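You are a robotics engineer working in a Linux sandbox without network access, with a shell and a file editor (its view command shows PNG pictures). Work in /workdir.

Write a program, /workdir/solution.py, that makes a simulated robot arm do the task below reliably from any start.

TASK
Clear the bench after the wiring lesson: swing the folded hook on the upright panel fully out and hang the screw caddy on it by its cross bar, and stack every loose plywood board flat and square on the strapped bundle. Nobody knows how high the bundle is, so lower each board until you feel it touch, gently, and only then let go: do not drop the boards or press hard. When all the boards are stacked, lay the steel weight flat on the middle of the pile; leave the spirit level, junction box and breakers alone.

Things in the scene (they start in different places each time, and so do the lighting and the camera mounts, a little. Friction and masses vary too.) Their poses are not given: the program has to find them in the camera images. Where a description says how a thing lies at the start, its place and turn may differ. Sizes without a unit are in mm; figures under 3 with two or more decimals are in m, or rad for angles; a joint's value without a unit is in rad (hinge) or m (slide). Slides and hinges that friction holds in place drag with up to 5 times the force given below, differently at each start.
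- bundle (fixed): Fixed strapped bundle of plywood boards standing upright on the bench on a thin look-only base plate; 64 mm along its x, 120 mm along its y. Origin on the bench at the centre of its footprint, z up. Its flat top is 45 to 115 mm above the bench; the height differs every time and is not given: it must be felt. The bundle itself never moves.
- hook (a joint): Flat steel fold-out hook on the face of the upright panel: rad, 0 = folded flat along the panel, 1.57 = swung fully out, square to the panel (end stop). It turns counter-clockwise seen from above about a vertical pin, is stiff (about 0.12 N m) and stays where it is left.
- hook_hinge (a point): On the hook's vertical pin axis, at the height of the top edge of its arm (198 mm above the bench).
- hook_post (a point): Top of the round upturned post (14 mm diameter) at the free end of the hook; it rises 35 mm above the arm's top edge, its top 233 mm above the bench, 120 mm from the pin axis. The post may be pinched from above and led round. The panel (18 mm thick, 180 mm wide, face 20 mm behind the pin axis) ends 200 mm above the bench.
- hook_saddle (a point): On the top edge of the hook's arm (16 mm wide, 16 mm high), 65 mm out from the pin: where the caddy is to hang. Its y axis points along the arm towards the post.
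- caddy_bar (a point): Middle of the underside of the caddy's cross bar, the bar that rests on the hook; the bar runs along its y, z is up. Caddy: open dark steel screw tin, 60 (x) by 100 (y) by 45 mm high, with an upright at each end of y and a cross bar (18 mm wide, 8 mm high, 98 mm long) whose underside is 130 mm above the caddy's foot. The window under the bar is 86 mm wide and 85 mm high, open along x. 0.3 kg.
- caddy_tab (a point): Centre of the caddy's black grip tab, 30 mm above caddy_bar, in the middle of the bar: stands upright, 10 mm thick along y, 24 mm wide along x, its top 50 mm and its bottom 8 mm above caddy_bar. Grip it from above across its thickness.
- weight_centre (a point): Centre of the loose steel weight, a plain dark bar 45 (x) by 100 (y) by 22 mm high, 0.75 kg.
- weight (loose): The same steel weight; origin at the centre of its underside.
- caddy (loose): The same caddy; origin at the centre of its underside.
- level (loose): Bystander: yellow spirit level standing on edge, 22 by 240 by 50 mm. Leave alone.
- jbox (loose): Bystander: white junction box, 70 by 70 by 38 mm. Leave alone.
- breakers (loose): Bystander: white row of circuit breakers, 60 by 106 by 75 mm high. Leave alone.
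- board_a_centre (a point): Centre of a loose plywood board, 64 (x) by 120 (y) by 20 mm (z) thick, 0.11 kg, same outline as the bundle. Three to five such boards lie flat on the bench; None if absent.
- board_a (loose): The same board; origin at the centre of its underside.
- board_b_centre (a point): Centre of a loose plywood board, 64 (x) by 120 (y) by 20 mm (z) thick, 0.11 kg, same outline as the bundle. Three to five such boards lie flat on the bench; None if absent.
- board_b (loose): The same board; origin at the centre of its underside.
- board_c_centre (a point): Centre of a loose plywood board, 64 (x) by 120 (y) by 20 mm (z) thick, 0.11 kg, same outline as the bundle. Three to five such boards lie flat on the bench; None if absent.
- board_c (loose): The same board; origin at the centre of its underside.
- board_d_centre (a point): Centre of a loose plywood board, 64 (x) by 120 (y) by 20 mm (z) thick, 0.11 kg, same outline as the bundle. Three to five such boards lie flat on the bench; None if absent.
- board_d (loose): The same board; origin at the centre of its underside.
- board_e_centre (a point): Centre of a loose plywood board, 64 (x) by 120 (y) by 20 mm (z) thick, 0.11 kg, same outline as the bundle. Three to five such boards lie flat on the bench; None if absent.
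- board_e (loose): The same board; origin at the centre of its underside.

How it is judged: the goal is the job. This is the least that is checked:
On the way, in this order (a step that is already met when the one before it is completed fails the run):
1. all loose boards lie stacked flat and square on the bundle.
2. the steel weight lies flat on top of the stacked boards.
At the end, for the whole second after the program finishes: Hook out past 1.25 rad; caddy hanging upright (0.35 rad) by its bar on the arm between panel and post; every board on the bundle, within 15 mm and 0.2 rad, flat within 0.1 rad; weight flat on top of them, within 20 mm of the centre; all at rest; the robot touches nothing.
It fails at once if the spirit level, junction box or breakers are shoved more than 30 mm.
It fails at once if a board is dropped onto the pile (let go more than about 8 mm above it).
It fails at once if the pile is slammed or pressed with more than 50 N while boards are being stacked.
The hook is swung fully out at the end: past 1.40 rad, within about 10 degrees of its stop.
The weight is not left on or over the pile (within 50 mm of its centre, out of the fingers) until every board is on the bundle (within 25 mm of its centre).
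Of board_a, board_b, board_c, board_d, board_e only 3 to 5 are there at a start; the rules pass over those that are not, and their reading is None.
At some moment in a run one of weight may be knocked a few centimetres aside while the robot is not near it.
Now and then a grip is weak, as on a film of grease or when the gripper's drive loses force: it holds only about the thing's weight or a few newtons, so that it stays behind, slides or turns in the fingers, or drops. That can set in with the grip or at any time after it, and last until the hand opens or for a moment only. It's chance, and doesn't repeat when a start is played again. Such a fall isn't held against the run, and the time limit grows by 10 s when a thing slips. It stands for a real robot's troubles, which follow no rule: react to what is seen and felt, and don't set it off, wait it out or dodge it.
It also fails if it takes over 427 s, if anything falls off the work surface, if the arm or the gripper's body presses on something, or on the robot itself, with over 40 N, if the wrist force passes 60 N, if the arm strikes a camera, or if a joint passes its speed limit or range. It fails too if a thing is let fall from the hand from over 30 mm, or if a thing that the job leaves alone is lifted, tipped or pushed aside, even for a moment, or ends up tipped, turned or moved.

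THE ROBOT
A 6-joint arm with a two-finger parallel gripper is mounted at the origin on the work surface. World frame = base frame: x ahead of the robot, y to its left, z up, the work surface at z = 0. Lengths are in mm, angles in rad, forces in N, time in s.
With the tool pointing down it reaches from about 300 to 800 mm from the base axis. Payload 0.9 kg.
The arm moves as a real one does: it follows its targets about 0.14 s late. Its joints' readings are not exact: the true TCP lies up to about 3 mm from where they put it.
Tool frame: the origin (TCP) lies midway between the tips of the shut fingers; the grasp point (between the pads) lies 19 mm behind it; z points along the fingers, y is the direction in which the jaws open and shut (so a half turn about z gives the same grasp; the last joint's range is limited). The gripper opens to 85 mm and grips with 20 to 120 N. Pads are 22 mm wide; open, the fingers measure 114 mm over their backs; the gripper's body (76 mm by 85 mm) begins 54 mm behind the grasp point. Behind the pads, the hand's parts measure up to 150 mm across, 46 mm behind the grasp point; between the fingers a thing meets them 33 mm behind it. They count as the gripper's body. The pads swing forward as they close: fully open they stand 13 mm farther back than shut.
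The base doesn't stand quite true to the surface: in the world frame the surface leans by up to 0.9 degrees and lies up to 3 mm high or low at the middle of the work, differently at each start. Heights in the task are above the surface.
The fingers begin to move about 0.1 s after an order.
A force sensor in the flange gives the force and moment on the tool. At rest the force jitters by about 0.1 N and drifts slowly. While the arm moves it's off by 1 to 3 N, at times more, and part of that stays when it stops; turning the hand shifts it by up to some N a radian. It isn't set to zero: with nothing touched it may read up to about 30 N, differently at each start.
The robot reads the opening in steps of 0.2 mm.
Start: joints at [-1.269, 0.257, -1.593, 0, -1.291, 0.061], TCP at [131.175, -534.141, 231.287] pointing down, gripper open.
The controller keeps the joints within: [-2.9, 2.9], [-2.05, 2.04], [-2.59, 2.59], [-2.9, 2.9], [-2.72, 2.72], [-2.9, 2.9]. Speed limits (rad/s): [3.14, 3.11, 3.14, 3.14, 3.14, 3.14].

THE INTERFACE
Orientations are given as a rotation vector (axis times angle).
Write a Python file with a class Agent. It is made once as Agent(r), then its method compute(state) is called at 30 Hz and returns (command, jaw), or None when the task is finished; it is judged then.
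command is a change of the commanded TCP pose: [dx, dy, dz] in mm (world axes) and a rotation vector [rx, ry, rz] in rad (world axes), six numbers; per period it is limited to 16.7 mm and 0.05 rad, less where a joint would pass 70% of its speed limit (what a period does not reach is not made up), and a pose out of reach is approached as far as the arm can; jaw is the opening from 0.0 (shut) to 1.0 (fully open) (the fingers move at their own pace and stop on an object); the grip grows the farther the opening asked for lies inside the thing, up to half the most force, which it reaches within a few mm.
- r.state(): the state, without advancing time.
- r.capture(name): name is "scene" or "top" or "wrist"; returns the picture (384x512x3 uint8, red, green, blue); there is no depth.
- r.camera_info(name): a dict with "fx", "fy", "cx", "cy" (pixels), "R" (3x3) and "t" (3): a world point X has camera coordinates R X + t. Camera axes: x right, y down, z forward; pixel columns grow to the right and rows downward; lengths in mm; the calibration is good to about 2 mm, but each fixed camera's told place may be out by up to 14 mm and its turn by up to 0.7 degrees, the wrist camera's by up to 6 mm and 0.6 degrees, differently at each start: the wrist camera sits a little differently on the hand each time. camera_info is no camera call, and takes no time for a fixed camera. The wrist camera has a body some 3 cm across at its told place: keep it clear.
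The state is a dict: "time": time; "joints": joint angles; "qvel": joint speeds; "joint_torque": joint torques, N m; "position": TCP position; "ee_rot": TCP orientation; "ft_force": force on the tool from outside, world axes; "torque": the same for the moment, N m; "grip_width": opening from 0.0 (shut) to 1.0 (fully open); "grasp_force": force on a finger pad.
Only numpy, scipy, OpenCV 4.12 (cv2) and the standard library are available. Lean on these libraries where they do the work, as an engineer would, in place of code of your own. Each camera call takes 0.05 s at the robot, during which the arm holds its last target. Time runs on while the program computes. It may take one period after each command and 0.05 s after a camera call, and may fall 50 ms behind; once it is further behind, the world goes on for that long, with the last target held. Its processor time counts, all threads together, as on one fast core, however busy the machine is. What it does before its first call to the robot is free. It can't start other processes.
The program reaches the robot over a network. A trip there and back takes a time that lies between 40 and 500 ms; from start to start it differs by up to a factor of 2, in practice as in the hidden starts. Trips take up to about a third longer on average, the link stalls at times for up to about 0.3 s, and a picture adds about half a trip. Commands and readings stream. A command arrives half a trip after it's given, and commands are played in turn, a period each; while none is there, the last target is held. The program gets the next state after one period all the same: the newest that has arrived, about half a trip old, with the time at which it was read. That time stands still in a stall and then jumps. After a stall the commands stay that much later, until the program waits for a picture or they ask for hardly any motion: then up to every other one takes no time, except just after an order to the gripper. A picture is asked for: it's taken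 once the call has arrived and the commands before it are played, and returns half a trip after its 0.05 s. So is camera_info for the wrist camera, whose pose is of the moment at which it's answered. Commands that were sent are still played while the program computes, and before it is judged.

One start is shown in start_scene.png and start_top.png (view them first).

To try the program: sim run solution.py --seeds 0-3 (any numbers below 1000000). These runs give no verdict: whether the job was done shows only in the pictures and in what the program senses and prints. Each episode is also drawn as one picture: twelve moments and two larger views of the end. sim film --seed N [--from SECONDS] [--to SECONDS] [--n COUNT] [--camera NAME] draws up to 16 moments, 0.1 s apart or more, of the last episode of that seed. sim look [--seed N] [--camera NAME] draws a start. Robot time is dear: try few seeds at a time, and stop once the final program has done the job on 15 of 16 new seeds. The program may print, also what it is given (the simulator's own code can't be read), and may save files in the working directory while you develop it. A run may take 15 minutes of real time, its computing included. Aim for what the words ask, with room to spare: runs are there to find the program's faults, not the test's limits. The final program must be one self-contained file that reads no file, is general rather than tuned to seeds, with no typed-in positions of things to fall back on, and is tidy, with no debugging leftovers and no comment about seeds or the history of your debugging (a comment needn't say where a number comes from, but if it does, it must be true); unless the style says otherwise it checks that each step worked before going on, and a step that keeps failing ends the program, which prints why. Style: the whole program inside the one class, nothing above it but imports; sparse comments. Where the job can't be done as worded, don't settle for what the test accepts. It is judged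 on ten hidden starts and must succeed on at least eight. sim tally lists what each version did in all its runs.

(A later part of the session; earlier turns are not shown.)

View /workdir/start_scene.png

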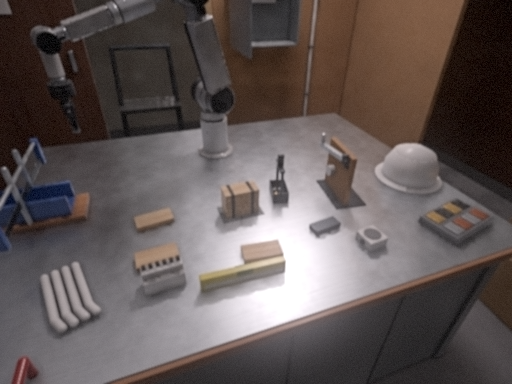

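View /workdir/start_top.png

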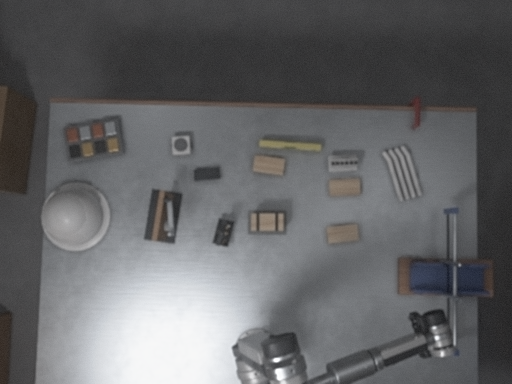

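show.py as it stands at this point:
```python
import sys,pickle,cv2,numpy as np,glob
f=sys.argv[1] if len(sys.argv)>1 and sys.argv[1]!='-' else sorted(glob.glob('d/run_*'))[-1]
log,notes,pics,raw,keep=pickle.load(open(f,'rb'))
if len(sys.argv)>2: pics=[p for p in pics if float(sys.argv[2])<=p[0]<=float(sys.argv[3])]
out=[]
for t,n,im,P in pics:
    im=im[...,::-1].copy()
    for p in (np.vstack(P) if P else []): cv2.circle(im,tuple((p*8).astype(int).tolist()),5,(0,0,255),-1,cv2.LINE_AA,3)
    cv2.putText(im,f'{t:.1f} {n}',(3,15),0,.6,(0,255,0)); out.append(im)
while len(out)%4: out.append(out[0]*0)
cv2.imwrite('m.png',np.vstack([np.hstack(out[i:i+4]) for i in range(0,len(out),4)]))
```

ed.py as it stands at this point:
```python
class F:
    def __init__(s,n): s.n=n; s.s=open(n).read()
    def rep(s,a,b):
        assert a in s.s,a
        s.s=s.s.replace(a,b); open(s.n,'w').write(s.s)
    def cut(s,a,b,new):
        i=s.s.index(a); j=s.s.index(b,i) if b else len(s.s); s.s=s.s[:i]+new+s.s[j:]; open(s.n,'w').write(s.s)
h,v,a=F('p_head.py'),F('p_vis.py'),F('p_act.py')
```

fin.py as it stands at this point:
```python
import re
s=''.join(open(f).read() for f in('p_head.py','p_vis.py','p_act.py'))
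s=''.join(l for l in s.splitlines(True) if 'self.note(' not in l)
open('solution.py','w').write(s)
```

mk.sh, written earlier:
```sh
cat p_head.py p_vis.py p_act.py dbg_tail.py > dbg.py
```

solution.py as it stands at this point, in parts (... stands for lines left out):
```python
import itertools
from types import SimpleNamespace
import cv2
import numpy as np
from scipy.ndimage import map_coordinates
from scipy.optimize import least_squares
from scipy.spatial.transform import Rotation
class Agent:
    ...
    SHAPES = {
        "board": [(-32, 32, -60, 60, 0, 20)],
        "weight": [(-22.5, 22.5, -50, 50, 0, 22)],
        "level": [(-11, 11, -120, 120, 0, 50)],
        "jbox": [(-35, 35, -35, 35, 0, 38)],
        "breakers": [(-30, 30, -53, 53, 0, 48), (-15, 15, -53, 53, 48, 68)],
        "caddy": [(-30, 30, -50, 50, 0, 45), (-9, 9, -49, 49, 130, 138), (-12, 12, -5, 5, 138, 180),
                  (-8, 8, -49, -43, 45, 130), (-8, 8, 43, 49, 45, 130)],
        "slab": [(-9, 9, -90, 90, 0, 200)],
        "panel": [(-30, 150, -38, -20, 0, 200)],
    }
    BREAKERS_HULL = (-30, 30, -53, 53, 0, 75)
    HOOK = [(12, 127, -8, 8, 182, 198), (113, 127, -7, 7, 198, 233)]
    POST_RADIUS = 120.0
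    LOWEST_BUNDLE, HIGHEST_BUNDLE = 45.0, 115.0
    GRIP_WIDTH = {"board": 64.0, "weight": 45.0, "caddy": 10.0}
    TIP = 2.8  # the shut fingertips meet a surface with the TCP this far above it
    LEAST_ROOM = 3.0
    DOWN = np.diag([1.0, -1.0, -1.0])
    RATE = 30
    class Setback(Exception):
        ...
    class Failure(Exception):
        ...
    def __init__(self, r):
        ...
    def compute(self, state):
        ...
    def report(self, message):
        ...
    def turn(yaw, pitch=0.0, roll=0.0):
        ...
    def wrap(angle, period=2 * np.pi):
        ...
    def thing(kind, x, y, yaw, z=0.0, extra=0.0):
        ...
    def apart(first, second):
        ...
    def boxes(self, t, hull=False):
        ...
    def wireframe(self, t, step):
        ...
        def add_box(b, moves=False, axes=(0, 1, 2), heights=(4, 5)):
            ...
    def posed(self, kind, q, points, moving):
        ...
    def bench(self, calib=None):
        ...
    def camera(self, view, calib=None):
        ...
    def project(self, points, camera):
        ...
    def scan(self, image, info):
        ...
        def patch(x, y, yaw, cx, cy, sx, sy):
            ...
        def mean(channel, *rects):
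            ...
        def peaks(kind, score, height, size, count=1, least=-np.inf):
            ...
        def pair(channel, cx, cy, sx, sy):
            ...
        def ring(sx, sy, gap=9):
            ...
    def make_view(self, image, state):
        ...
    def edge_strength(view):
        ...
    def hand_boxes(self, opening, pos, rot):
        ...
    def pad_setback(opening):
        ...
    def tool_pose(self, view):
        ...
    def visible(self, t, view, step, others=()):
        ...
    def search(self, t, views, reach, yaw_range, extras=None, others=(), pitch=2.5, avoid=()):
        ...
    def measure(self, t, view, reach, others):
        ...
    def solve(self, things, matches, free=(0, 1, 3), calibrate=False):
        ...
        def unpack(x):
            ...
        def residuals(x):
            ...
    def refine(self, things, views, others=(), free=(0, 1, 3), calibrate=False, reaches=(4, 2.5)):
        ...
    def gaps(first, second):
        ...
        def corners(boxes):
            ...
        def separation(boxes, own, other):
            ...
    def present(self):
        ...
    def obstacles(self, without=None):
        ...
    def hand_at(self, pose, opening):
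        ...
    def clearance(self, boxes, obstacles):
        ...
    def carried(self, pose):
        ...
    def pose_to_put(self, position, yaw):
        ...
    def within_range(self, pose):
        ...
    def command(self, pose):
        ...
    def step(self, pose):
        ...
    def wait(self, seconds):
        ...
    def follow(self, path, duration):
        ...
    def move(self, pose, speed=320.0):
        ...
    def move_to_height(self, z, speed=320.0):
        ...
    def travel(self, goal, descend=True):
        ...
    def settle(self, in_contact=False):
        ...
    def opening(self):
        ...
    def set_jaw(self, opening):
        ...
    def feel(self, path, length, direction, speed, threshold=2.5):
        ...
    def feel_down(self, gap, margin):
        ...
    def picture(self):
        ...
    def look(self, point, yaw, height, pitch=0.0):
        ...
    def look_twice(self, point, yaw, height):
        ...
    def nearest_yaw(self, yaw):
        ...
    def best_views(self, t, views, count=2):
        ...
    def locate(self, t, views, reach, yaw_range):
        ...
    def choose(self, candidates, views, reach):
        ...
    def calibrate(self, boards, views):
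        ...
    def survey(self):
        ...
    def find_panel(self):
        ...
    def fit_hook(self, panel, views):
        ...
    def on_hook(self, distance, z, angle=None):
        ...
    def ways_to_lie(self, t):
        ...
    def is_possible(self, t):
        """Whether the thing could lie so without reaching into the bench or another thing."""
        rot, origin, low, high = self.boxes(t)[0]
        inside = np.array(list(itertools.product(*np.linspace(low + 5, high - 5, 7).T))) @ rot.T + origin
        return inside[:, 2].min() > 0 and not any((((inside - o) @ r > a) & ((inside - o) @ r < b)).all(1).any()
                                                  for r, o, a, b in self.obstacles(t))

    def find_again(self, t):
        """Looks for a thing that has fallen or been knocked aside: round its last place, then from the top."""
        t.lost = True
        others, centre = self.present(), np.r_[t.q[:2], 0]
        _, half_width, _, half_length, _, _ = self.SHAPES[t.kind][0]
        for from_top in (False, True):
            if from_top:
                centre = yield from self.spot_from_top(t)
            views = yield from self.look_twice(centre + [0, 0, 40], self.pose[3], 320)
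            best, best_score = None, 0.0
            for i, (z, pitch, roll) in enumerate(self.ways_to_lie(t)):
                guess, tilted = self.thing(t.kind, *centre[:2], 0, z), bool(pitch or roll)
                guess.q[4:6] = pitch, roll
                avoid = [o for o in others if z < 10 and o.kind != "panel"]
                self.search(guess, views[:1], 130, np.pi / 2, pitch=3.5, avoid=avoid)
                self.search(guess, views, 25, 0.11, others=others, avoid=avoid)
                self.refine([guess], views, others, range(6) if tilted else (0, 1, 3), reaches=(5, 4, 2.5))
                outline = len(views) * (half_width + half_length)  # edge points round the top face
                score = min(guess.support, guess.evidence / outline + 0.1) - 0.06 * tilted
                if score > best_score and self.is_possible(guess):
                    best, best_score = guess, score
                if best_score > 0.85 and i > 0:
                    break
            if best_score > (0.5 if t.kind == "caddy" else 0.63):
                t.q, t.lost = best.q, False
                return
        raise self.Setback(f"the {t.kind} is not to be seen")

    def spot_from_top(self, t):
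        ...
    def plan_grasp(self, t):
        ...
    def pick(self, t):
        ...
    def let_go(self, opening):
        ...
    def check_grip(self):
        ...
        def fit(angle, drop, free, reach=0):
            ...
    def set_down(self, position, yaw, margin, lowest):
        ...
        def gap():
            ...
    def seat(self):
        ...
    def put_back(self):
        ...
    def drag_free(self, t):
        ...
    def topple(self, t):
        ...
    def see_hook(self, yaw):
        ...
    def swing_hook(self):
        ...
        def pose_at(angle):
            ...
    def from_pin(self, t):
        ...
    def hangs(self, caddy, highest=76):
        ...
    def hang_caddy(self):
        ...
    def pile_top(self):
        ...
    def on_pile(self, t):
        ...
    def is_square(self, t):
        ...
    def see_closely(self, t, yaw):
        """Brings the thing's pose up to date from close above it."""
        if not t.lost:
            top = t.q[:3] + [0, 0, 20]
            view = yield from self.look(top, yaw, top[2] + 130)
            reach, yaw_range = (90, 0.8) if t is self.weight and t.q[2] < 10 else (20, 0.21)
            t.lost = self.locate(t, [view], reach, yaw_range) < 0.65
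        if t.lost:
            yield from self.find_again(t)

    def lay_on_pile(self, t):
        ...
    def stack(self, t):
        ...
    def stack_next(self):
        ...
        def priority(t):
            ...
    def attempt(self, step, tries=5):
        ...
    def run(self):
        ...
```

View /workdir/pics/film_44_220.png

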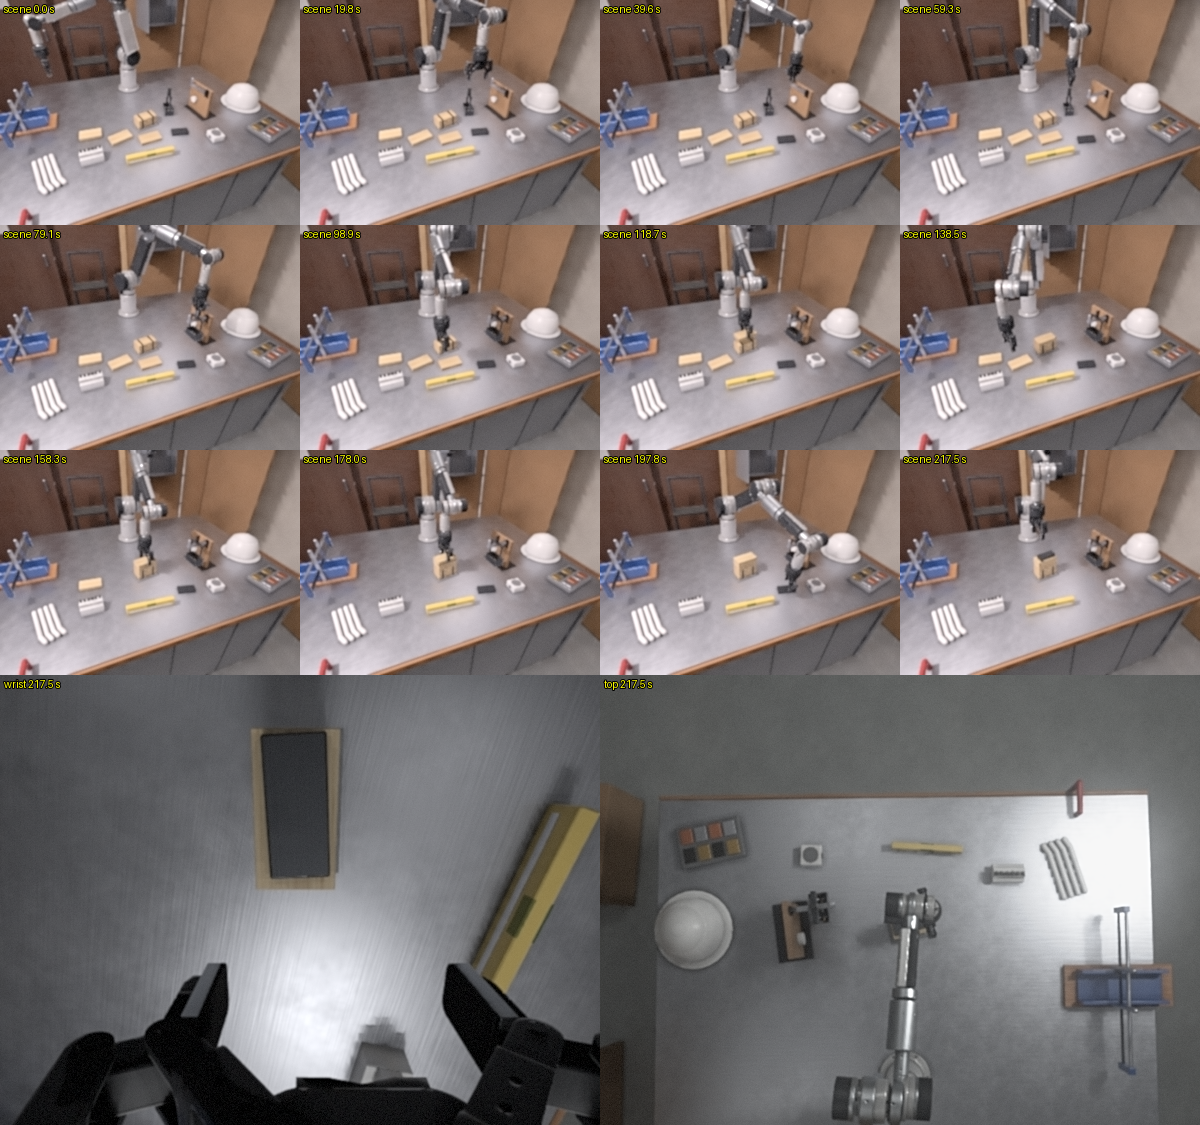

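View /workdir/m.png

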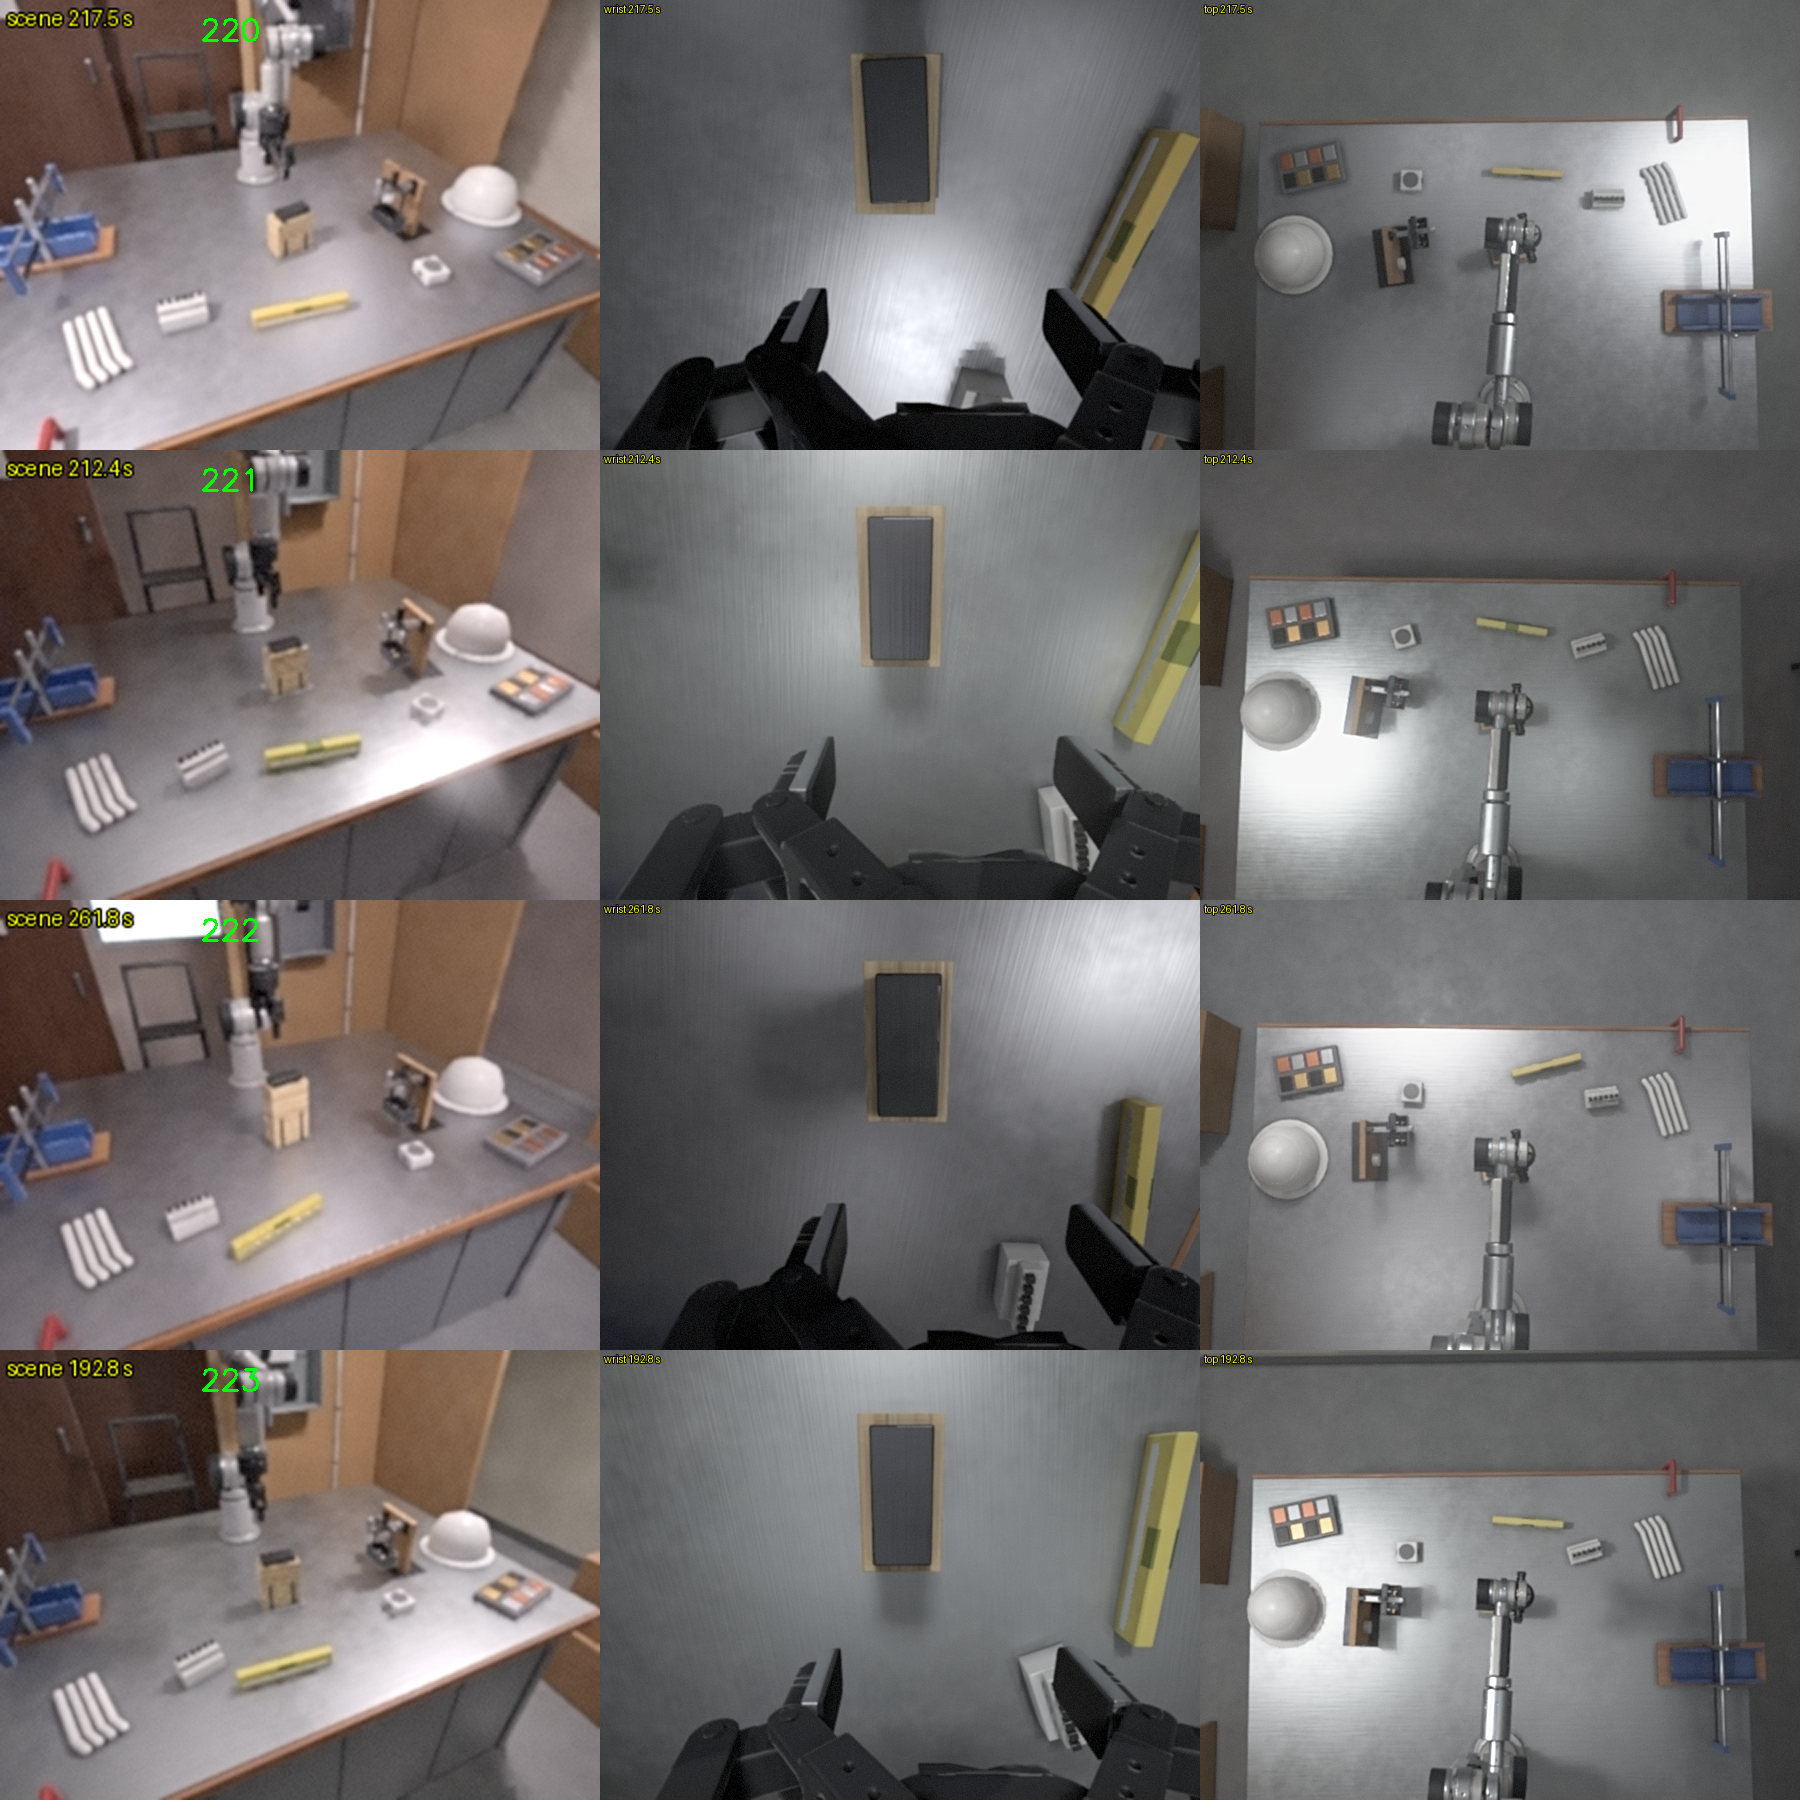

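```bash
cd /workdir && sim film --seed 220 --from 186 --to 216 --n 16 --camera wrist
```

```text
picture: /workdir/pics/part_5_220.png
```

View /workdir/pics/part_5_220.png

```bash
cd /workdir && echo 100 > d/tmax; sh mk.sh; sim run dbg.py --seeds 220 | tail -62; python3 show.py - 86 130
```

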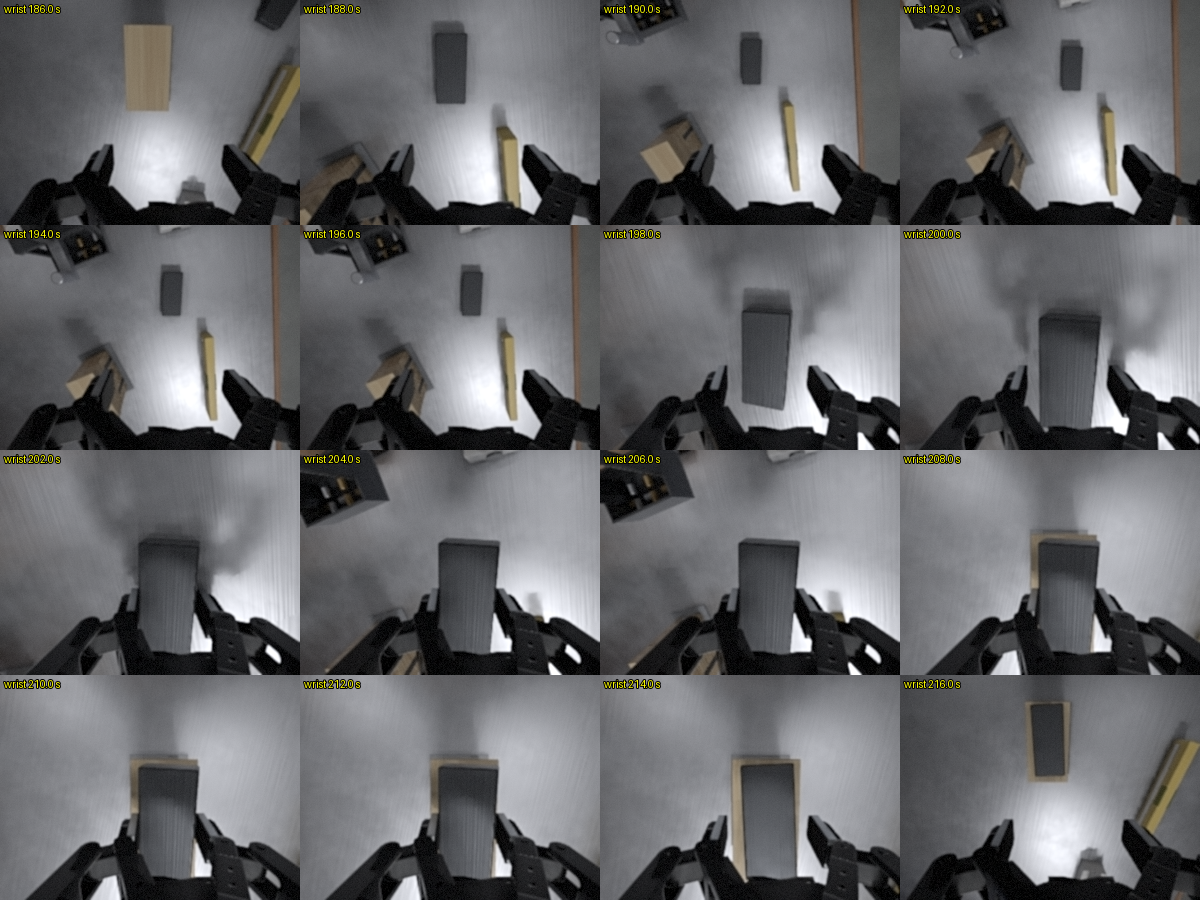

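```text
seed 220: ran (102.13 s, 7.77 s of it while the program computed)
  peaks (forces smoothed over 0.04 s; joint_speed as a share of its limit): {'wrist_N': 21.17, 'joint_speed': 0.59}
  printed:
    [25.7] survey [ 0.56  3.19  1.   -0.19  0.1  -0.27 -3.92  0.91 -0.03] [506.85 -21.73   0.     0.21   0.     0.    67.34] bundle:0.91 board:0.95 board:0.86 board:0.83 weight:0.73 caddy:0.79 level:0.63 breakers:0.57 jbox:0.79
    [34.6] sides 0.983 [np.float64(0.825), np.float64(0.0)]
    [47.5] stop 1.592
    [52.6] hook [557.05 339.56   0.     3.27   0.     0.     1.57] 0.625
    53 s: hook out at 1.57 rad
    [57.1] caddy [427.22 168.6    0.     1.36   0.     0.     0.  ] 0.812
    [62.5] light 9.47 43.495 69.928 30.0 [0. 0.]
    [66.4] grip caddy 0.742 91.192 0.742 [ 0.84 -0.92 -2.9   0.    0.    0.    0.  ]
    [69.3] grip caddy 0.764 86.854 0.764 [ 0.27 -0.39 -1.4   0.    0.    0.    0.  ]
    [71.2] grip caddy 0.817 92.909 0.817 [-0.13 -0.24 -0.93  0.    0.    0.    0.  ]
    [81.6] down caddy -0.75
    [84.7] hung [0.43 0.27 0.  ] 0.882
    85 s: caddy hung 65 mm from the pin
    [87.9] see weight [719.47 148.28   0.     2.92   0.     0.     0.  ] 0.682 off [212.61 170.01   2.71]
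    [90.4] see board [642.62 -39.37   0.     0.04   0.     0.     0.  ] 0.979 off [135.77 -17.64  -0.17]
    [95.5] light 63.021 29.969 20.299 84.0 [0. 0.]
    [97.5] grip board 1.0 50.0 1.0 [0.41 0.01 0.52 0.   0.   0.   0.  ]
    [99.9] grip board 1.0 42.805 1.0 [-0.06  0.03  0.5   0.    0.    0.    0.  ]
    d/run_1799228717.pk
seed 220 drawn, picture: /workdir/pics/film_45_220.png
1 run
```

```bash
cd /workdir && cat > ws.py <<'E'
import pickle,glob,numpy as np,cv2
from solution import Agent
np.set_printoptions(precision=2,suppress=True,linewidth=220)
o=[]
for f in sorted(glob.glob('d/run_*')):
    log,notes,pics,raw,keep=pickle.load(open(f,'rb'))
    a=Agent(None); a.__dict__.update(keep)
    for t,n,im,P in pics:
        if n!='see': continue
        c=np.vstack(P).mean(0).astype(int) if len(P[0]) else None
        if c is None or im[c[1],c[0],0]>im[c[1],c[0],2]*1.15+5: continue
        M=np.array([[2,0,120-2*c[0]],[0,2,190-2*c[1]]],float); z=cv2.warpAffine(im[...,::-1].copy(),M,(240,380),flags=cv2.INTER_CUBIC)
        z=cv2.convertScaleAbs(z,alpha=1.6)
        for p in P[0][::2]@M[:,:2].T+M[:,2]: cv2.circle(z,tuple(p.round().astype(int).tolist()),1,(0,0,255),-1)
        o.append(z); break
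o=o[-16:]
while len(o)%8: o.append(o[0]*0)
cv2.imwrite('m.png',np.vstack([np.hstack(o[i:i+8]) for i in range(0,len(o),8)]))
E
python3 ws.py; grep -h "see weight" o*.txt logs/* now.txt prev.txt 2>/dev/null | awk -F']' '{print $3}' | awk '{print $1}' | sort -n | tr '\n' ' '
```

View /workdir/m.png

```text
[ [ [ [-0.4 [-0.62 [-1.35 [0.52
```

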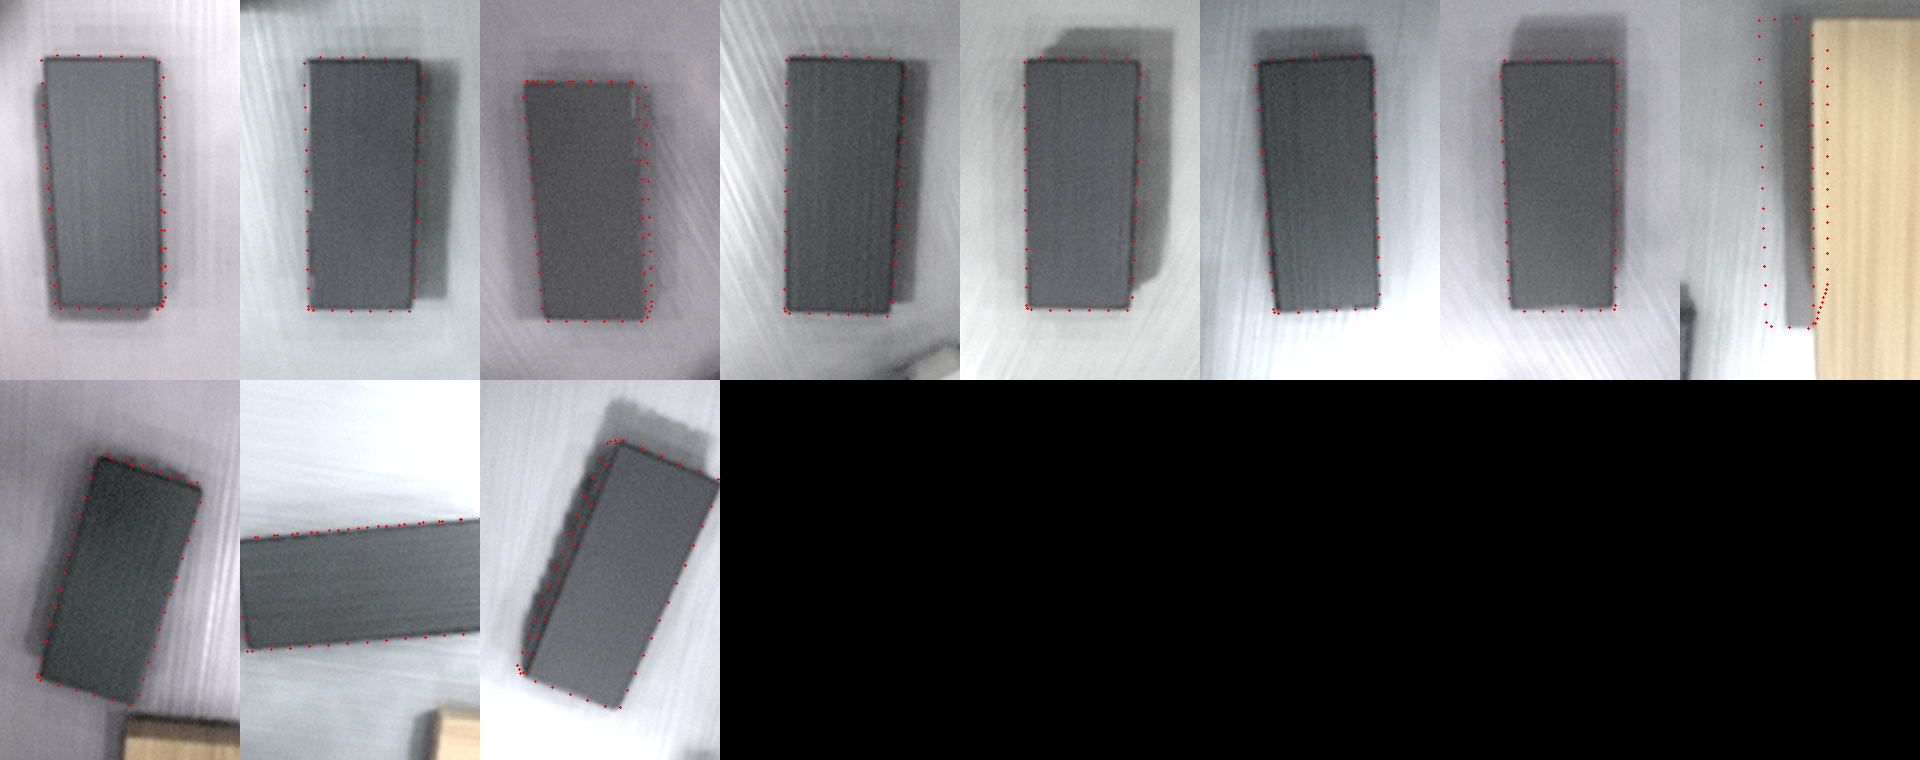

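```bash
cd /workdir && cat > ws2.py <<'E'
import pickle,glob,numpy as np,cv2
from solution import Agent
np.set_printoptions(precision=2,suppress=True,linewidth=220)
R=[]
for f in sorted(glob.glob('d/run_*')):
    log,notes,pics,raw,keep=pickle.load(open(f,'rb'))
    a=Agent(None); a.__dict__.update(keep)
    for t,n,im,P in pics:
        if n!='see' or not len(P[0]): continue
        c=P[0].mean(0).astype(int)
        if im[c[1],c[0],0]>im[c[1],c[0],2]*1.15+5: continue
        st=[r[1] for r in raw if r[0] is im][0]; v=a.make_view(im,st); ax,eye=a.camera(v)
        if eye[2]>330: continue
        ray=ax@np.r_[(c-a.centre)/a.focal,1]; p=eye+ray*(22-eye[2])/ray[2]
        w=a.thing('weight',*p[:2],0); a.SHAPES=dict(Agent.SHAPES); a.search(w,[v],15,np.pi/2); a.refine([w],[v]); q=w.q.copy(); o=[]
        for d in (0,.3,.6,.9,1.2):
            a.SHAPES=dict(Agent.SHAPES,weight=[(-22.5+d,22.5-d,-50+d,50-d,0,22-d)]); w.q=q.copy(); a.refine([w],[v]); o.append(w.support)
        print(f[-8:-3],round(t),round(eye[2]),np.array(o)); R.append(o)
print(np.median(R,0),np.percentile(R,20,axis=0))
E
python3 ws2.py
```

```text
25030 160 288 [0.87 0.82 0.72 0.69 0.92]
25240 224 291 [0.88 0.86 0.91 0.72 0.74]
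25416 190 290 [0.78 0.79 0.71 0.63 0.7 ]
25553 183 287 [1.   1.   0.95 0.89 0.82]
25987 161 291 [1.   1.   0.89 0.84 0.85]
26153 87 289 [1.   0.99 0.92 0.59 0.62]
26153 161 290 [1.   1.   0.86 0.53 0.72]
26270 163 290 [0.96 1.   0.97 0.78 0.71]
26695 163 323 [0.54 0.53 0.52 0.53 0.5 ]
26695 204 290 [0.85 0.92 0.88 0.76 0.69]
28247 83 291 [0.88 0.88 0.82 0.62 0.72]
28345 36 291 [0.99 1.   0.96 0.63 0.74]
28717 88 293 [0.61 0.78 0.78 0.68 0.76]
[0.88 0.92 0.88 0.68 0.72] [0.8  0.8  0.74 0.61 0.69]
```

```bash
cd /workdir && cat > e.py <<'E'
from ed import *
a.rep('''                score = min(guess.support, guess.evidence / outline + 0.1) - 0.06 * tilted
''','''                score = min(guess.support, guess.evidence / outline + 0.1) - 0.06 * tilted
                score -= 0.25 * (not self.is_borne(guess))
''')
a.rep('''    def find_again(self, t):''','''    def is_borne(self, t):
        """Whether the thing lies with a face on the bench or has another thing to rest on."""
        rot, origin, low, high = self.boxes(t)[0]
        middle = rot[2] @ (low + high) / 2 + origin[2]
        on_bench = abs(rot[2]).max() > 0.997 and middle < (high - low)[abs(rot[2]).argmax()] / 2 + 4
        return on_bench or self.clearance(self.boxes(t), self.obstacles(t)) < 6

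    def find_again(self, t):''')
E
python3 e.py; python3 fin.py; sh mk.sh; echo 424 > d/tmax; cat dbg.py > test.py; cat >> test.py <<E

Dbg = Agent
class Agent(Dbg):
    def run(s):
        yield from s.attempt(s.survey, 2)
        yield from s.attempt(s.find_panel)
        yield from s.see_closely(s.weight, s.pose[3])
        for k in range(2):
            yield from s.travel(s.plan_grasp(s.weight).pose + [0,0,200,k*.5,0,0])
            yield from s.find_again(s.weight)
E
sim run test.py --seeds 220
```

```text
seed 220: ran (81.92 s, 22.84 s of it while the program computed)
  peaks (forces smoothed over 0.04 s; joint_speed as a share of its limit): {'wrist_N': 1.44, 'joint_speed': 0.59}
  printed:
    [35.1] sides 0.979 [np.float64(0.875), np.float64(0.1)]
    [38.9] see weight [670.98 165.23   0.     2.92   0.     0.     0.  ] 0.333 off [164.12 186.94   2.71]
    [43.2]   guess [719.93 148.48   0.    -0.22   0.     0.     0.  ] 0.656 0.656 True
    [43.2]   guess [718.79 165.16  67.33  -0.17   0.     0.     0.  ] 0.349 0.099 True
    [43.2]   guess [717.7  149.79  20.    -0.21   0.     0.     0.  ] 0.511 0.261 True
    [43.2]   guess [715.6  151.03   8.1   -0.17   0.2    0.17   0.  ] 0.683 0.373 True
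    [43.2]   guess [720.7  146.96  -2.01  -0.22  -0.05  -0.06   0.  ] 0.772 0.462 False
    [43.2]   guess [716.44 152.74  15.04  -0.15   0.11   0.31   0.  ] 0.594 0.284 True
    [43.2]   guess [720.16 141.19 -14.07  -0.23  -0.04  -0.22   0.  ] 0.786 0.476 False
    [43.2]   guess [716.16 151.65  16.15  -0.13   0.1    0.45   0.  ] 0.524 0.214 False
    [43.2]   guess [714.57 141.21  -4.99  -0.17   0.02  -0.57   0.  ] 0.531 0.221 False
    [43.2]   guess [718.91 148.8   35.88  -0.22  -0.02   0.77   0.  ] 0.463 0.153 True
    [43.2]   guess [712.81 135.22  -9.57  -0.14   0.01  -0.79   0.  ] 0.429 0.119 False
    [43.2]   guess [657.13  26.79  88.35   0.02   0.09   1.63   0.  ] 0.553 0.243 True
    [43.2]   guess [714.45 149.95   2.82  -0.22   0.31   0.01   0.  ] 0.837 0.527 True
    [43.2]   guess [722.71 147.76   3.41  -0.22  -0.48  -0.01   0.  ] 0.714 0.404 False
    [43.2]   guess [711.92 150.57  10.75  -0.23   0.66  -0.02   0.  ] 0.59 0.28 True
    [43.2]   guess [730.37 145.87  -2.31  -0.22  -1.01  -0.01   0.  ] 0.676 0.366 False
    [43.2]   guess [692.84 154.18  -3.74   0.15   1.58   0.37   0.  ] 0.533 0.473 False
    [43.2] refound [719.93 148.48   0.    -0.22   0.     0.     0.  ] 0.656
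    [52.2]   guess [717.   149.3    0.    -0.17   0.     0.     0.  ] 0.633 0.633 True
    [52.2]   guess [714.69 161.73  67.33  -0.22   0.     0.     0.  ] 0.42 0.17 True
    [52.2]   guess [717.78 152.68  20.    -0.19   0.     0.     0.  ] 0.568 0.318 True
    [52.2]   guess [715.93 150.99   8.62  -0.2    0.13   0.08   0.  ] 0.773 0.463 True
    [52.2]   guess [715.18 146.84   4.2   -0.2    0.06  -0.19   0.  ] 0.709 0.399 False
    [52.2]   guess [717.17 152.24  12.72  -0.16   0.04   0.33   0.  ] 0.672 0.362 True
    [52.2]   guess [715.55 146.76   3.68  -0.19   0.04  -0.19   0.  ] 0.678 0.368 False
    [52.2]   guess [717.12 153.23  22.53  -0.16  -0.03   0.48   0.  ] 0.573 0.263 True
    [52.2]   guess [715.66 143.07  -1.56  -0.17  -0.01  -0.52   0.  ] 0.578 0.268 False
    [52.2]   guess [716.42 137.81  33.28  -0.23  -0.     1.09   0.  ] 0.469 0.159 False
    [52.2]   guess [713.67 137.82  -6.47  -0.17   0.02  -0.74   0.  ] 0.48 0.17 False
    [52.2]   guess [771.03   7.74  -1.51   1.47   0.11   1.55   0.  ] 0.538 0.319 False
    [52.2]   guess [714.52 149.63   1.94  -0.22   0.3   -0.01   0.  ] 0.853 0.543 True
    [52.2]   guess [720.76 149.48   2.93  -0.22  -0.08   0.05   0.  ] 0.772 0.462 True
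    [52.2]   guess [714.21 149.12   0.42  -0.24   0.33  -0.05   0.  ] 0.887 0.577 False
    [52.2]   guess [723.33 147.39   1.43  -0.2   -0.55  -0.04   0.  ] 0.731 0.421 False
    [52.2]   guess [765.82 -17.04  27.18  -0.23   1.7   -0.17   0.  ] 0.809 0.749 False
    [52.2] refound [717.   149.3    0.    -0.17   0.     0.     0.  ] 0.633
    [60.2]   guess [715.36 149.79   0.    -0.2    0.     0.     0.  ] 0.619 0.619 True
    [60.2]   guess [712.2  160.    67.33  -0.23   0.     0.     0.  ] 0.412 0.162 True
    [60.2]   guess [715.26 152.8   20.    -0.2    0.     0.     0.  ] 0.598 0.348 True
    [60.2]   guess [715.26 156.95  35.55  -0.18  -0.06   0.36   0.  ] 0.675 0.365 True
    [60.2]   guess [714.99 147.27   7.49  -0.2   -0.05  -0.19   0.  ] 0.69 0.38 True
    [60.2]   guess [714.96 154.68  34.64  -0.17  -0.06   0.54   0.  ] 0.701 0.391 True
    [60.2]   guess [715.06 147.51   5.38  -0.21  -0.06  -0.17   0.  ] 0.663 0.353 True
    [60.2]   guess [716.86 154.13  35.27  -0.21  -0.15   0.57   0.  ] 0.716 0.406 True
    [60.2]   guess [711.63 135.86  16.78  -0.22  -0.07  -0.93   0.  ] 0.617 0.307 False
    [60.2]   guess [714.08 138.72  32.29  -0.22  -0.15   1.09   0.  ] 0.676 0.366 False
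    [60.2]   guess [710.21 126.32   8.96  -0.19  -0.06  -1.15   0.  ] 0.591 0.281 False
    [60.2]   guess [764.2   21.15   3.45   1.55  -0.12   1.68   0.  ] 0.397 0.337 False
    [60.2]   guess [714.44 148.81   3.99  -0.26   0.27  -0.09   0.  ] 0.874 0.564 True
    [60.2]   guess [721.98 146.09   3.01  -0.22  -0.18  -0.14   0.  ] 0.81 0.5 False
    [60.2]   guess [714.51 149.52   3.34  -0.28   0.85  -0.07   0.  ] 0.741 0.431 False
    [60.2]   guess [731.09 143.33   0.68   0.02  -1.09  -0.3    0.  ] 0.756 0.446 False
    [60.2]   guess [766.85 -14.18  22.72  -0.64   1.72  -0.62   0.  ] 0.767 0.649 False
    [76.8]   guess [719.38 148.7    0.    -0.22   0.     0.     0.  ] 0.844 0.844 True
    [76.8]   guess [721.15 145.73  67.33  -0.22   0.     0.     0.  ] 0.39 0.14 True
    [76.8]   guess [719.92 147.58  20.    -0.22   0.     0.     0.  ] 0.578 0.328 True
    [76.8]   guess [719.72 150.43   2.94  -0.22   0.     0.11   0.  ] 0.844 0.534 True
    [76.8]   guess [719.36 148.91   1.34  -0.22   0.01   0.02   0.  ] 0.844 0.784 True
    [76.8]   guess [719.73 150.4    2.96  -0.22   0.     0.11   0.  ] 0.85 0.54 True
    [76.8]   guess [719.1  147.39   3.95  -0.22   0.    -0.07   0.  ] 0.839 0.779 True
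    [76.8]   guess [720.   151.45   4.61  -0.23   0.01   0.24   0.  ] 0.802 0.492 False
    [76.8]   guess [718.89 146.74   4.93  -0.22   0.01  -0.23   0.  ] 0.737 0.427 False
    [76.8]   guess [719.87 150.85  18.71  -0.23  -0.04   0.6    0.  ] 0.559 0.249 False
    [76.8]   guess [717.18 123.11 -27.66   1.35  -0.05  -1.17   0.  ] 0.46 0.15 False
    [76.8]   guess [798.79  19.72  51.61  -1.3    0.03   1.58   0.  ] 0.275 0.098 False
    [76.8]   guess [715.43 149.65   3.88  -0.22   0.2    0.02   0.  ] 0.834 0.524 True
    [76.8]   guess [721.16 148.74   1.    -0.23  -0.31   0.03   0.  ] 0.683 0.373 False
    [76.8]   guess [713.   150.62  -2.25  -0.21   0.44   0.02   0.  ] 0.686 0.376 False
    [76.8]   guess [723.43 148.34   1.33  -0.25  -0.57   0.05   0.  ] 0.718 0.408 False
    [76.8]   guess [719.66 148.93  -0.78  -0.97   1.61  -0.75   0.  ] 0.583 0.523 False
    [76.8] refound [719.38 148.7    0.    -0.22   0.     0.     0.  ] 0.844
    d/run_1799228826.pk
seed 220 drawn, picture: /workdir/pics/film_46_220.png
1 run
```

```bash
cd /workdir && cat > ws3.py <<'E'
import pickle,glob,numpy as np,cv2
from solution import Agent
np.set_printoptions(precision=2,suppress=True,linewidth=220)
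log,notes,pics,raw,keep=pickle.load(open('d/run_1799228826.pk','rb'))
a=Agent(None); a.__dict__.update(keep)
R=raw[9:]+[r for r in pickle.load(open('d/run_1799228717.pk','rb'))[3] if 87<r[1]['time']<89]
V=[a.make_view(r[0],r[1]) for r in R]; o=[]
for r,v in zip(R,V):
    w=a.thing('weight',719.4,148.7,-.22); P=a.visible(w,v,4)[2]; c=a.project(w.q[:3]+[0,0,11],a.camera(v))
    M=np.array([[3,0,180-3*c[0]],[0,3,220-3*c[1]]],float); z=cv2.convertScaleAbs(cv2.warpAffine(r[0][...,::-1].copy(),M,(360,440),flags=cv2.INTER_CUBIC),alpha=1.6)
    for p in P@M[:,:2].T+M[:,2]: cv2.circle(z,tuple(p.round().astype(int).tolist()),1,(0,0,255),-1)
    o.append(z)
while len(o)%5: o.append(o[0]*0)
cv2.imwrite('m.png',np.vstack([np.hstack(o[i:i+5]) for i in range(0,len(o),5)]))
for S in ([0],[1,2],[3,4],[5,6],[7,8],[9]):
  for oo in (False,True):
    vs=[V[i] for i in S]; w=a.thing('weight',700,160,0); w.outline_only=oo
    a.search(w,vs[:1],60,1.5,pitch=3.5); s=a.search(w,vs,25,.11); q=w.q.copy(); a.refine([w],vs,reaches=(5,4,2.5)); print(S,oo,q[[0,1,3]],round(s,2),w.q[[0,1,3]],round(w.support,2),round(w.evidence))
E
python3 ws3.py
```

View /workdir/m.png

```text
[0] False [714.  149.5  -0.2] 0.54 [713.88 149.03  -0.23] 0.71 60
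[0] True [716.5  147.    -0.15] 0.47 [717.44 148.56  -0.16] 0.6 32
[1, 2] False [718.5 149.5  -0.2] 0.64 [717.03 149.23  -0.16] 0.54 97
[1, 2] True [718.5 149.5  -0.2] 0.63 [717.09 148.98  -0.16] 0.53 88
[3, 4] False [718.5  149.5   -0.25] 0.65 [719.4  148.79  -0.23] 0.64 108
[3, 4] True [718.5  149.5   -0.25] 0.67 [719.43 148.77  -0.23] 0.72 102
[5, 6] False [717.5 149.5  -0.2] 0.63 [715.38 149.79  -0.2 ] 0.62 119
[5, 6] True [717.5 149.5  -0.2] 0.63 [719.4  148.88  -0.23] 0.72 102
[7, 8] False [718.5 149.5  -0.2] 0.68 [719.38 148.7   -0.22] 0.84 151
[7, 8] True [718.5 149.5  -0.2] 0.67 [719.23 148.84  -0.22] 0.81 115
[9] False [720.  147.   -0.2] 0.51 [721.21 147.84  -0.22] 0.58 60
[9] True [717.5 149.5  -0.2] 0.53 [719.51 148.25  -0.22] 0.61 50
```

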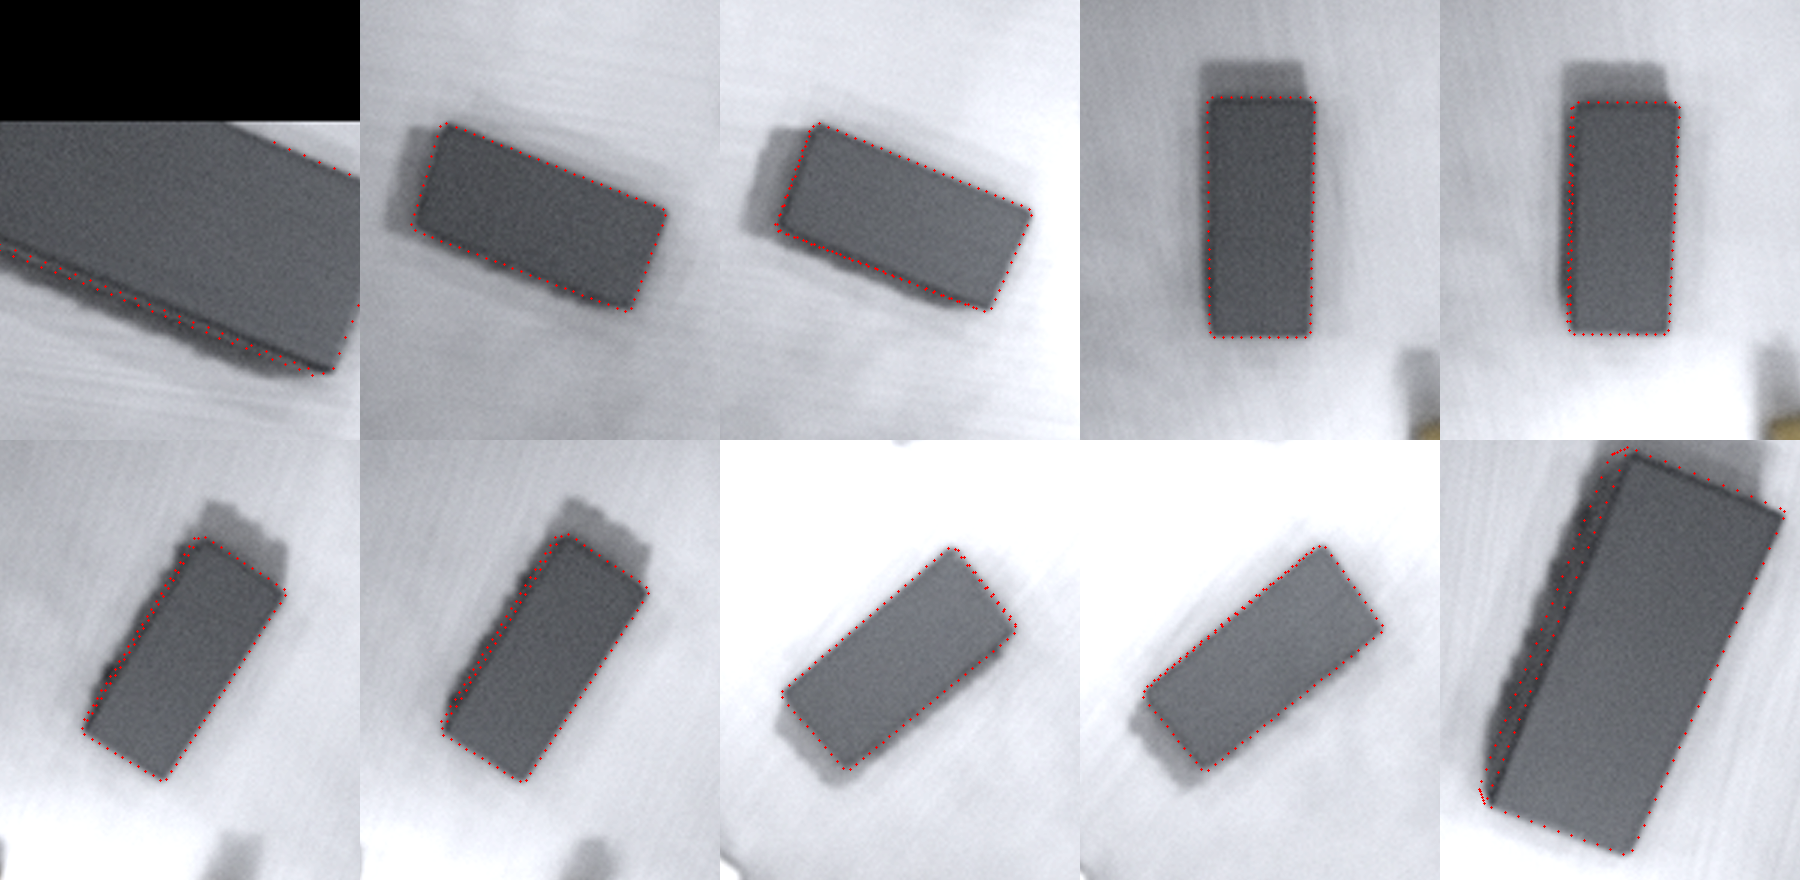

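```bash
cd /workdir && cat > e.py <<'E'
from ed import *
a.rep('''            if best_score > (0.5 if t.kind == "caddy" else 0.63):''','''            if best_score > (0.5 if t.kind == "caddy" or t.kind == "weight" and from_top else 0.63):''')
a.rep('''            t.lost = self.locate(t, [view], reach, yaw_range) < 0.65
''','''            self.locate(t, [view], reach, yaw_range)
            # A shadow can hide one side of the dark weight, so less will do where it is expected.
            expected = t is self.weight and np.hypot(*(t.q[:2] - top[:2])) < 6
            t.lost = t.support < (0.52 if expected else 0.65)
''')
E
python3 e.py; python3 fin.py; sh mk.sh; awk 'length>120' solution.py; md5sum solution.py; sim run solution.py --seeds 230-233
```

```text
d80c45a1f699eb792be11a77432b0af4  solution.py
seed 230: ran (248.53 s, 9.88 s of it while the program computed)
  peaks (forces smoothed over 0.04 s; joint_speed as a share of its limit): {'wrist_N': 26.56, 'joint_speed': 0.61}
  printed:
    52 s: hook out at 1.56 rad
    82 s: caddy hung 65 mm from the pin
    122 s: board on the pile, 0.6 mm off centre
    148 s: board on the pile, 0.6 mm off centre
    171 s: board on the pile, 0.6 mm off centre
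    194 s: board on the pile, 0.8 mm off centre
    219 s: board on the pile, 0.7 mm off centre
    247 s: weight on the pile, 1.3 mm off centre
    247 s: done: hook out, caddy hung, 5 boards and the weight stacked
seed 231: ran (266.19 s, 16.67 s of it while the program computed)
  peaks (forces smoothed over 0.04 s; joint_speed as a share of its limit): {'wrist_N': 27.43, 'joint_speed': 0.61}
  printed:
    52 s: hook out at 1.57 rad
    84 s: caddy hung 65 mm from the pin
    129 s: board on the pile, 0.5 mm off centre
    152 s: board on the pile, 0.6 mm off centre
    176 s: board on the pile, 0.5 mm off centre
    202 s: board on the pile, 0.4 mm off centre
    227 s: board on the pile, 0.5 mm off centre
    264 s: weight on the pile, 1.0 mm off centre
    264 s: done: hook out, caddy hung, 5 boards and the weight stacked
seed 232: ran (235.09 s, 9.98 s of it while the program computed)
  peaks (forces smoothed over 0.04 s; joint_speed as a share of its limit): {'wrist_N': 23.07, 'joint_speed': 0.59}
  printed:
    50 s: hook out at 1.57 rad
    79 s: caddy hung 66 mm from the pin
    89 s: the board slipped out of the fingers
    132 s: board on the pile, 1.3 mm off centre
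    157 s: board on the pile, 0.4 mm off centre
    182 s: board on the pile, 0.4 mm off centre
    207 s: board on the pile, 0.4 mm off centre
    233 s: weight on the pile, 1.0 mm off centre
    233 s: done: hook out, caddy hung, 4 boards and the weight stacked
seed 233: ran (226.26 s, 8.79 s of it while the program computed)
  peaks (forces smoothed over 0.04 s; joint_speed as a share of its limit): {'wrist_N': 23.63, 'joint_speed': 0.61}
  printed:
    49 s: hook out at 1.57 rad
    79 s: caddy hung 64 mm from the pin
    122 s: board on the pile, 0.4 mm off centre
    145 s: board on the pile, 0.7 mm off centre
    169 s: board on the pile, 0.6 mm off centre
    193 s: board on the pile, 0.2 mm off centre
    224 s: weight on the pile, 1.8 mm off centre
    224 s: done: hook out, caddy hung, 4 boards and the weight stacked
seed 230 drawn, picture: /workdir/pics/film_50_230.png
seed 231 drawn, picture: /workdir/pics/film_50_231.png
seed 232 drawn, picture: /workdir/pics/film_50_232.png
seed 233 drawn, picture: /workdir/pics/film_50_233.png
4 run
```

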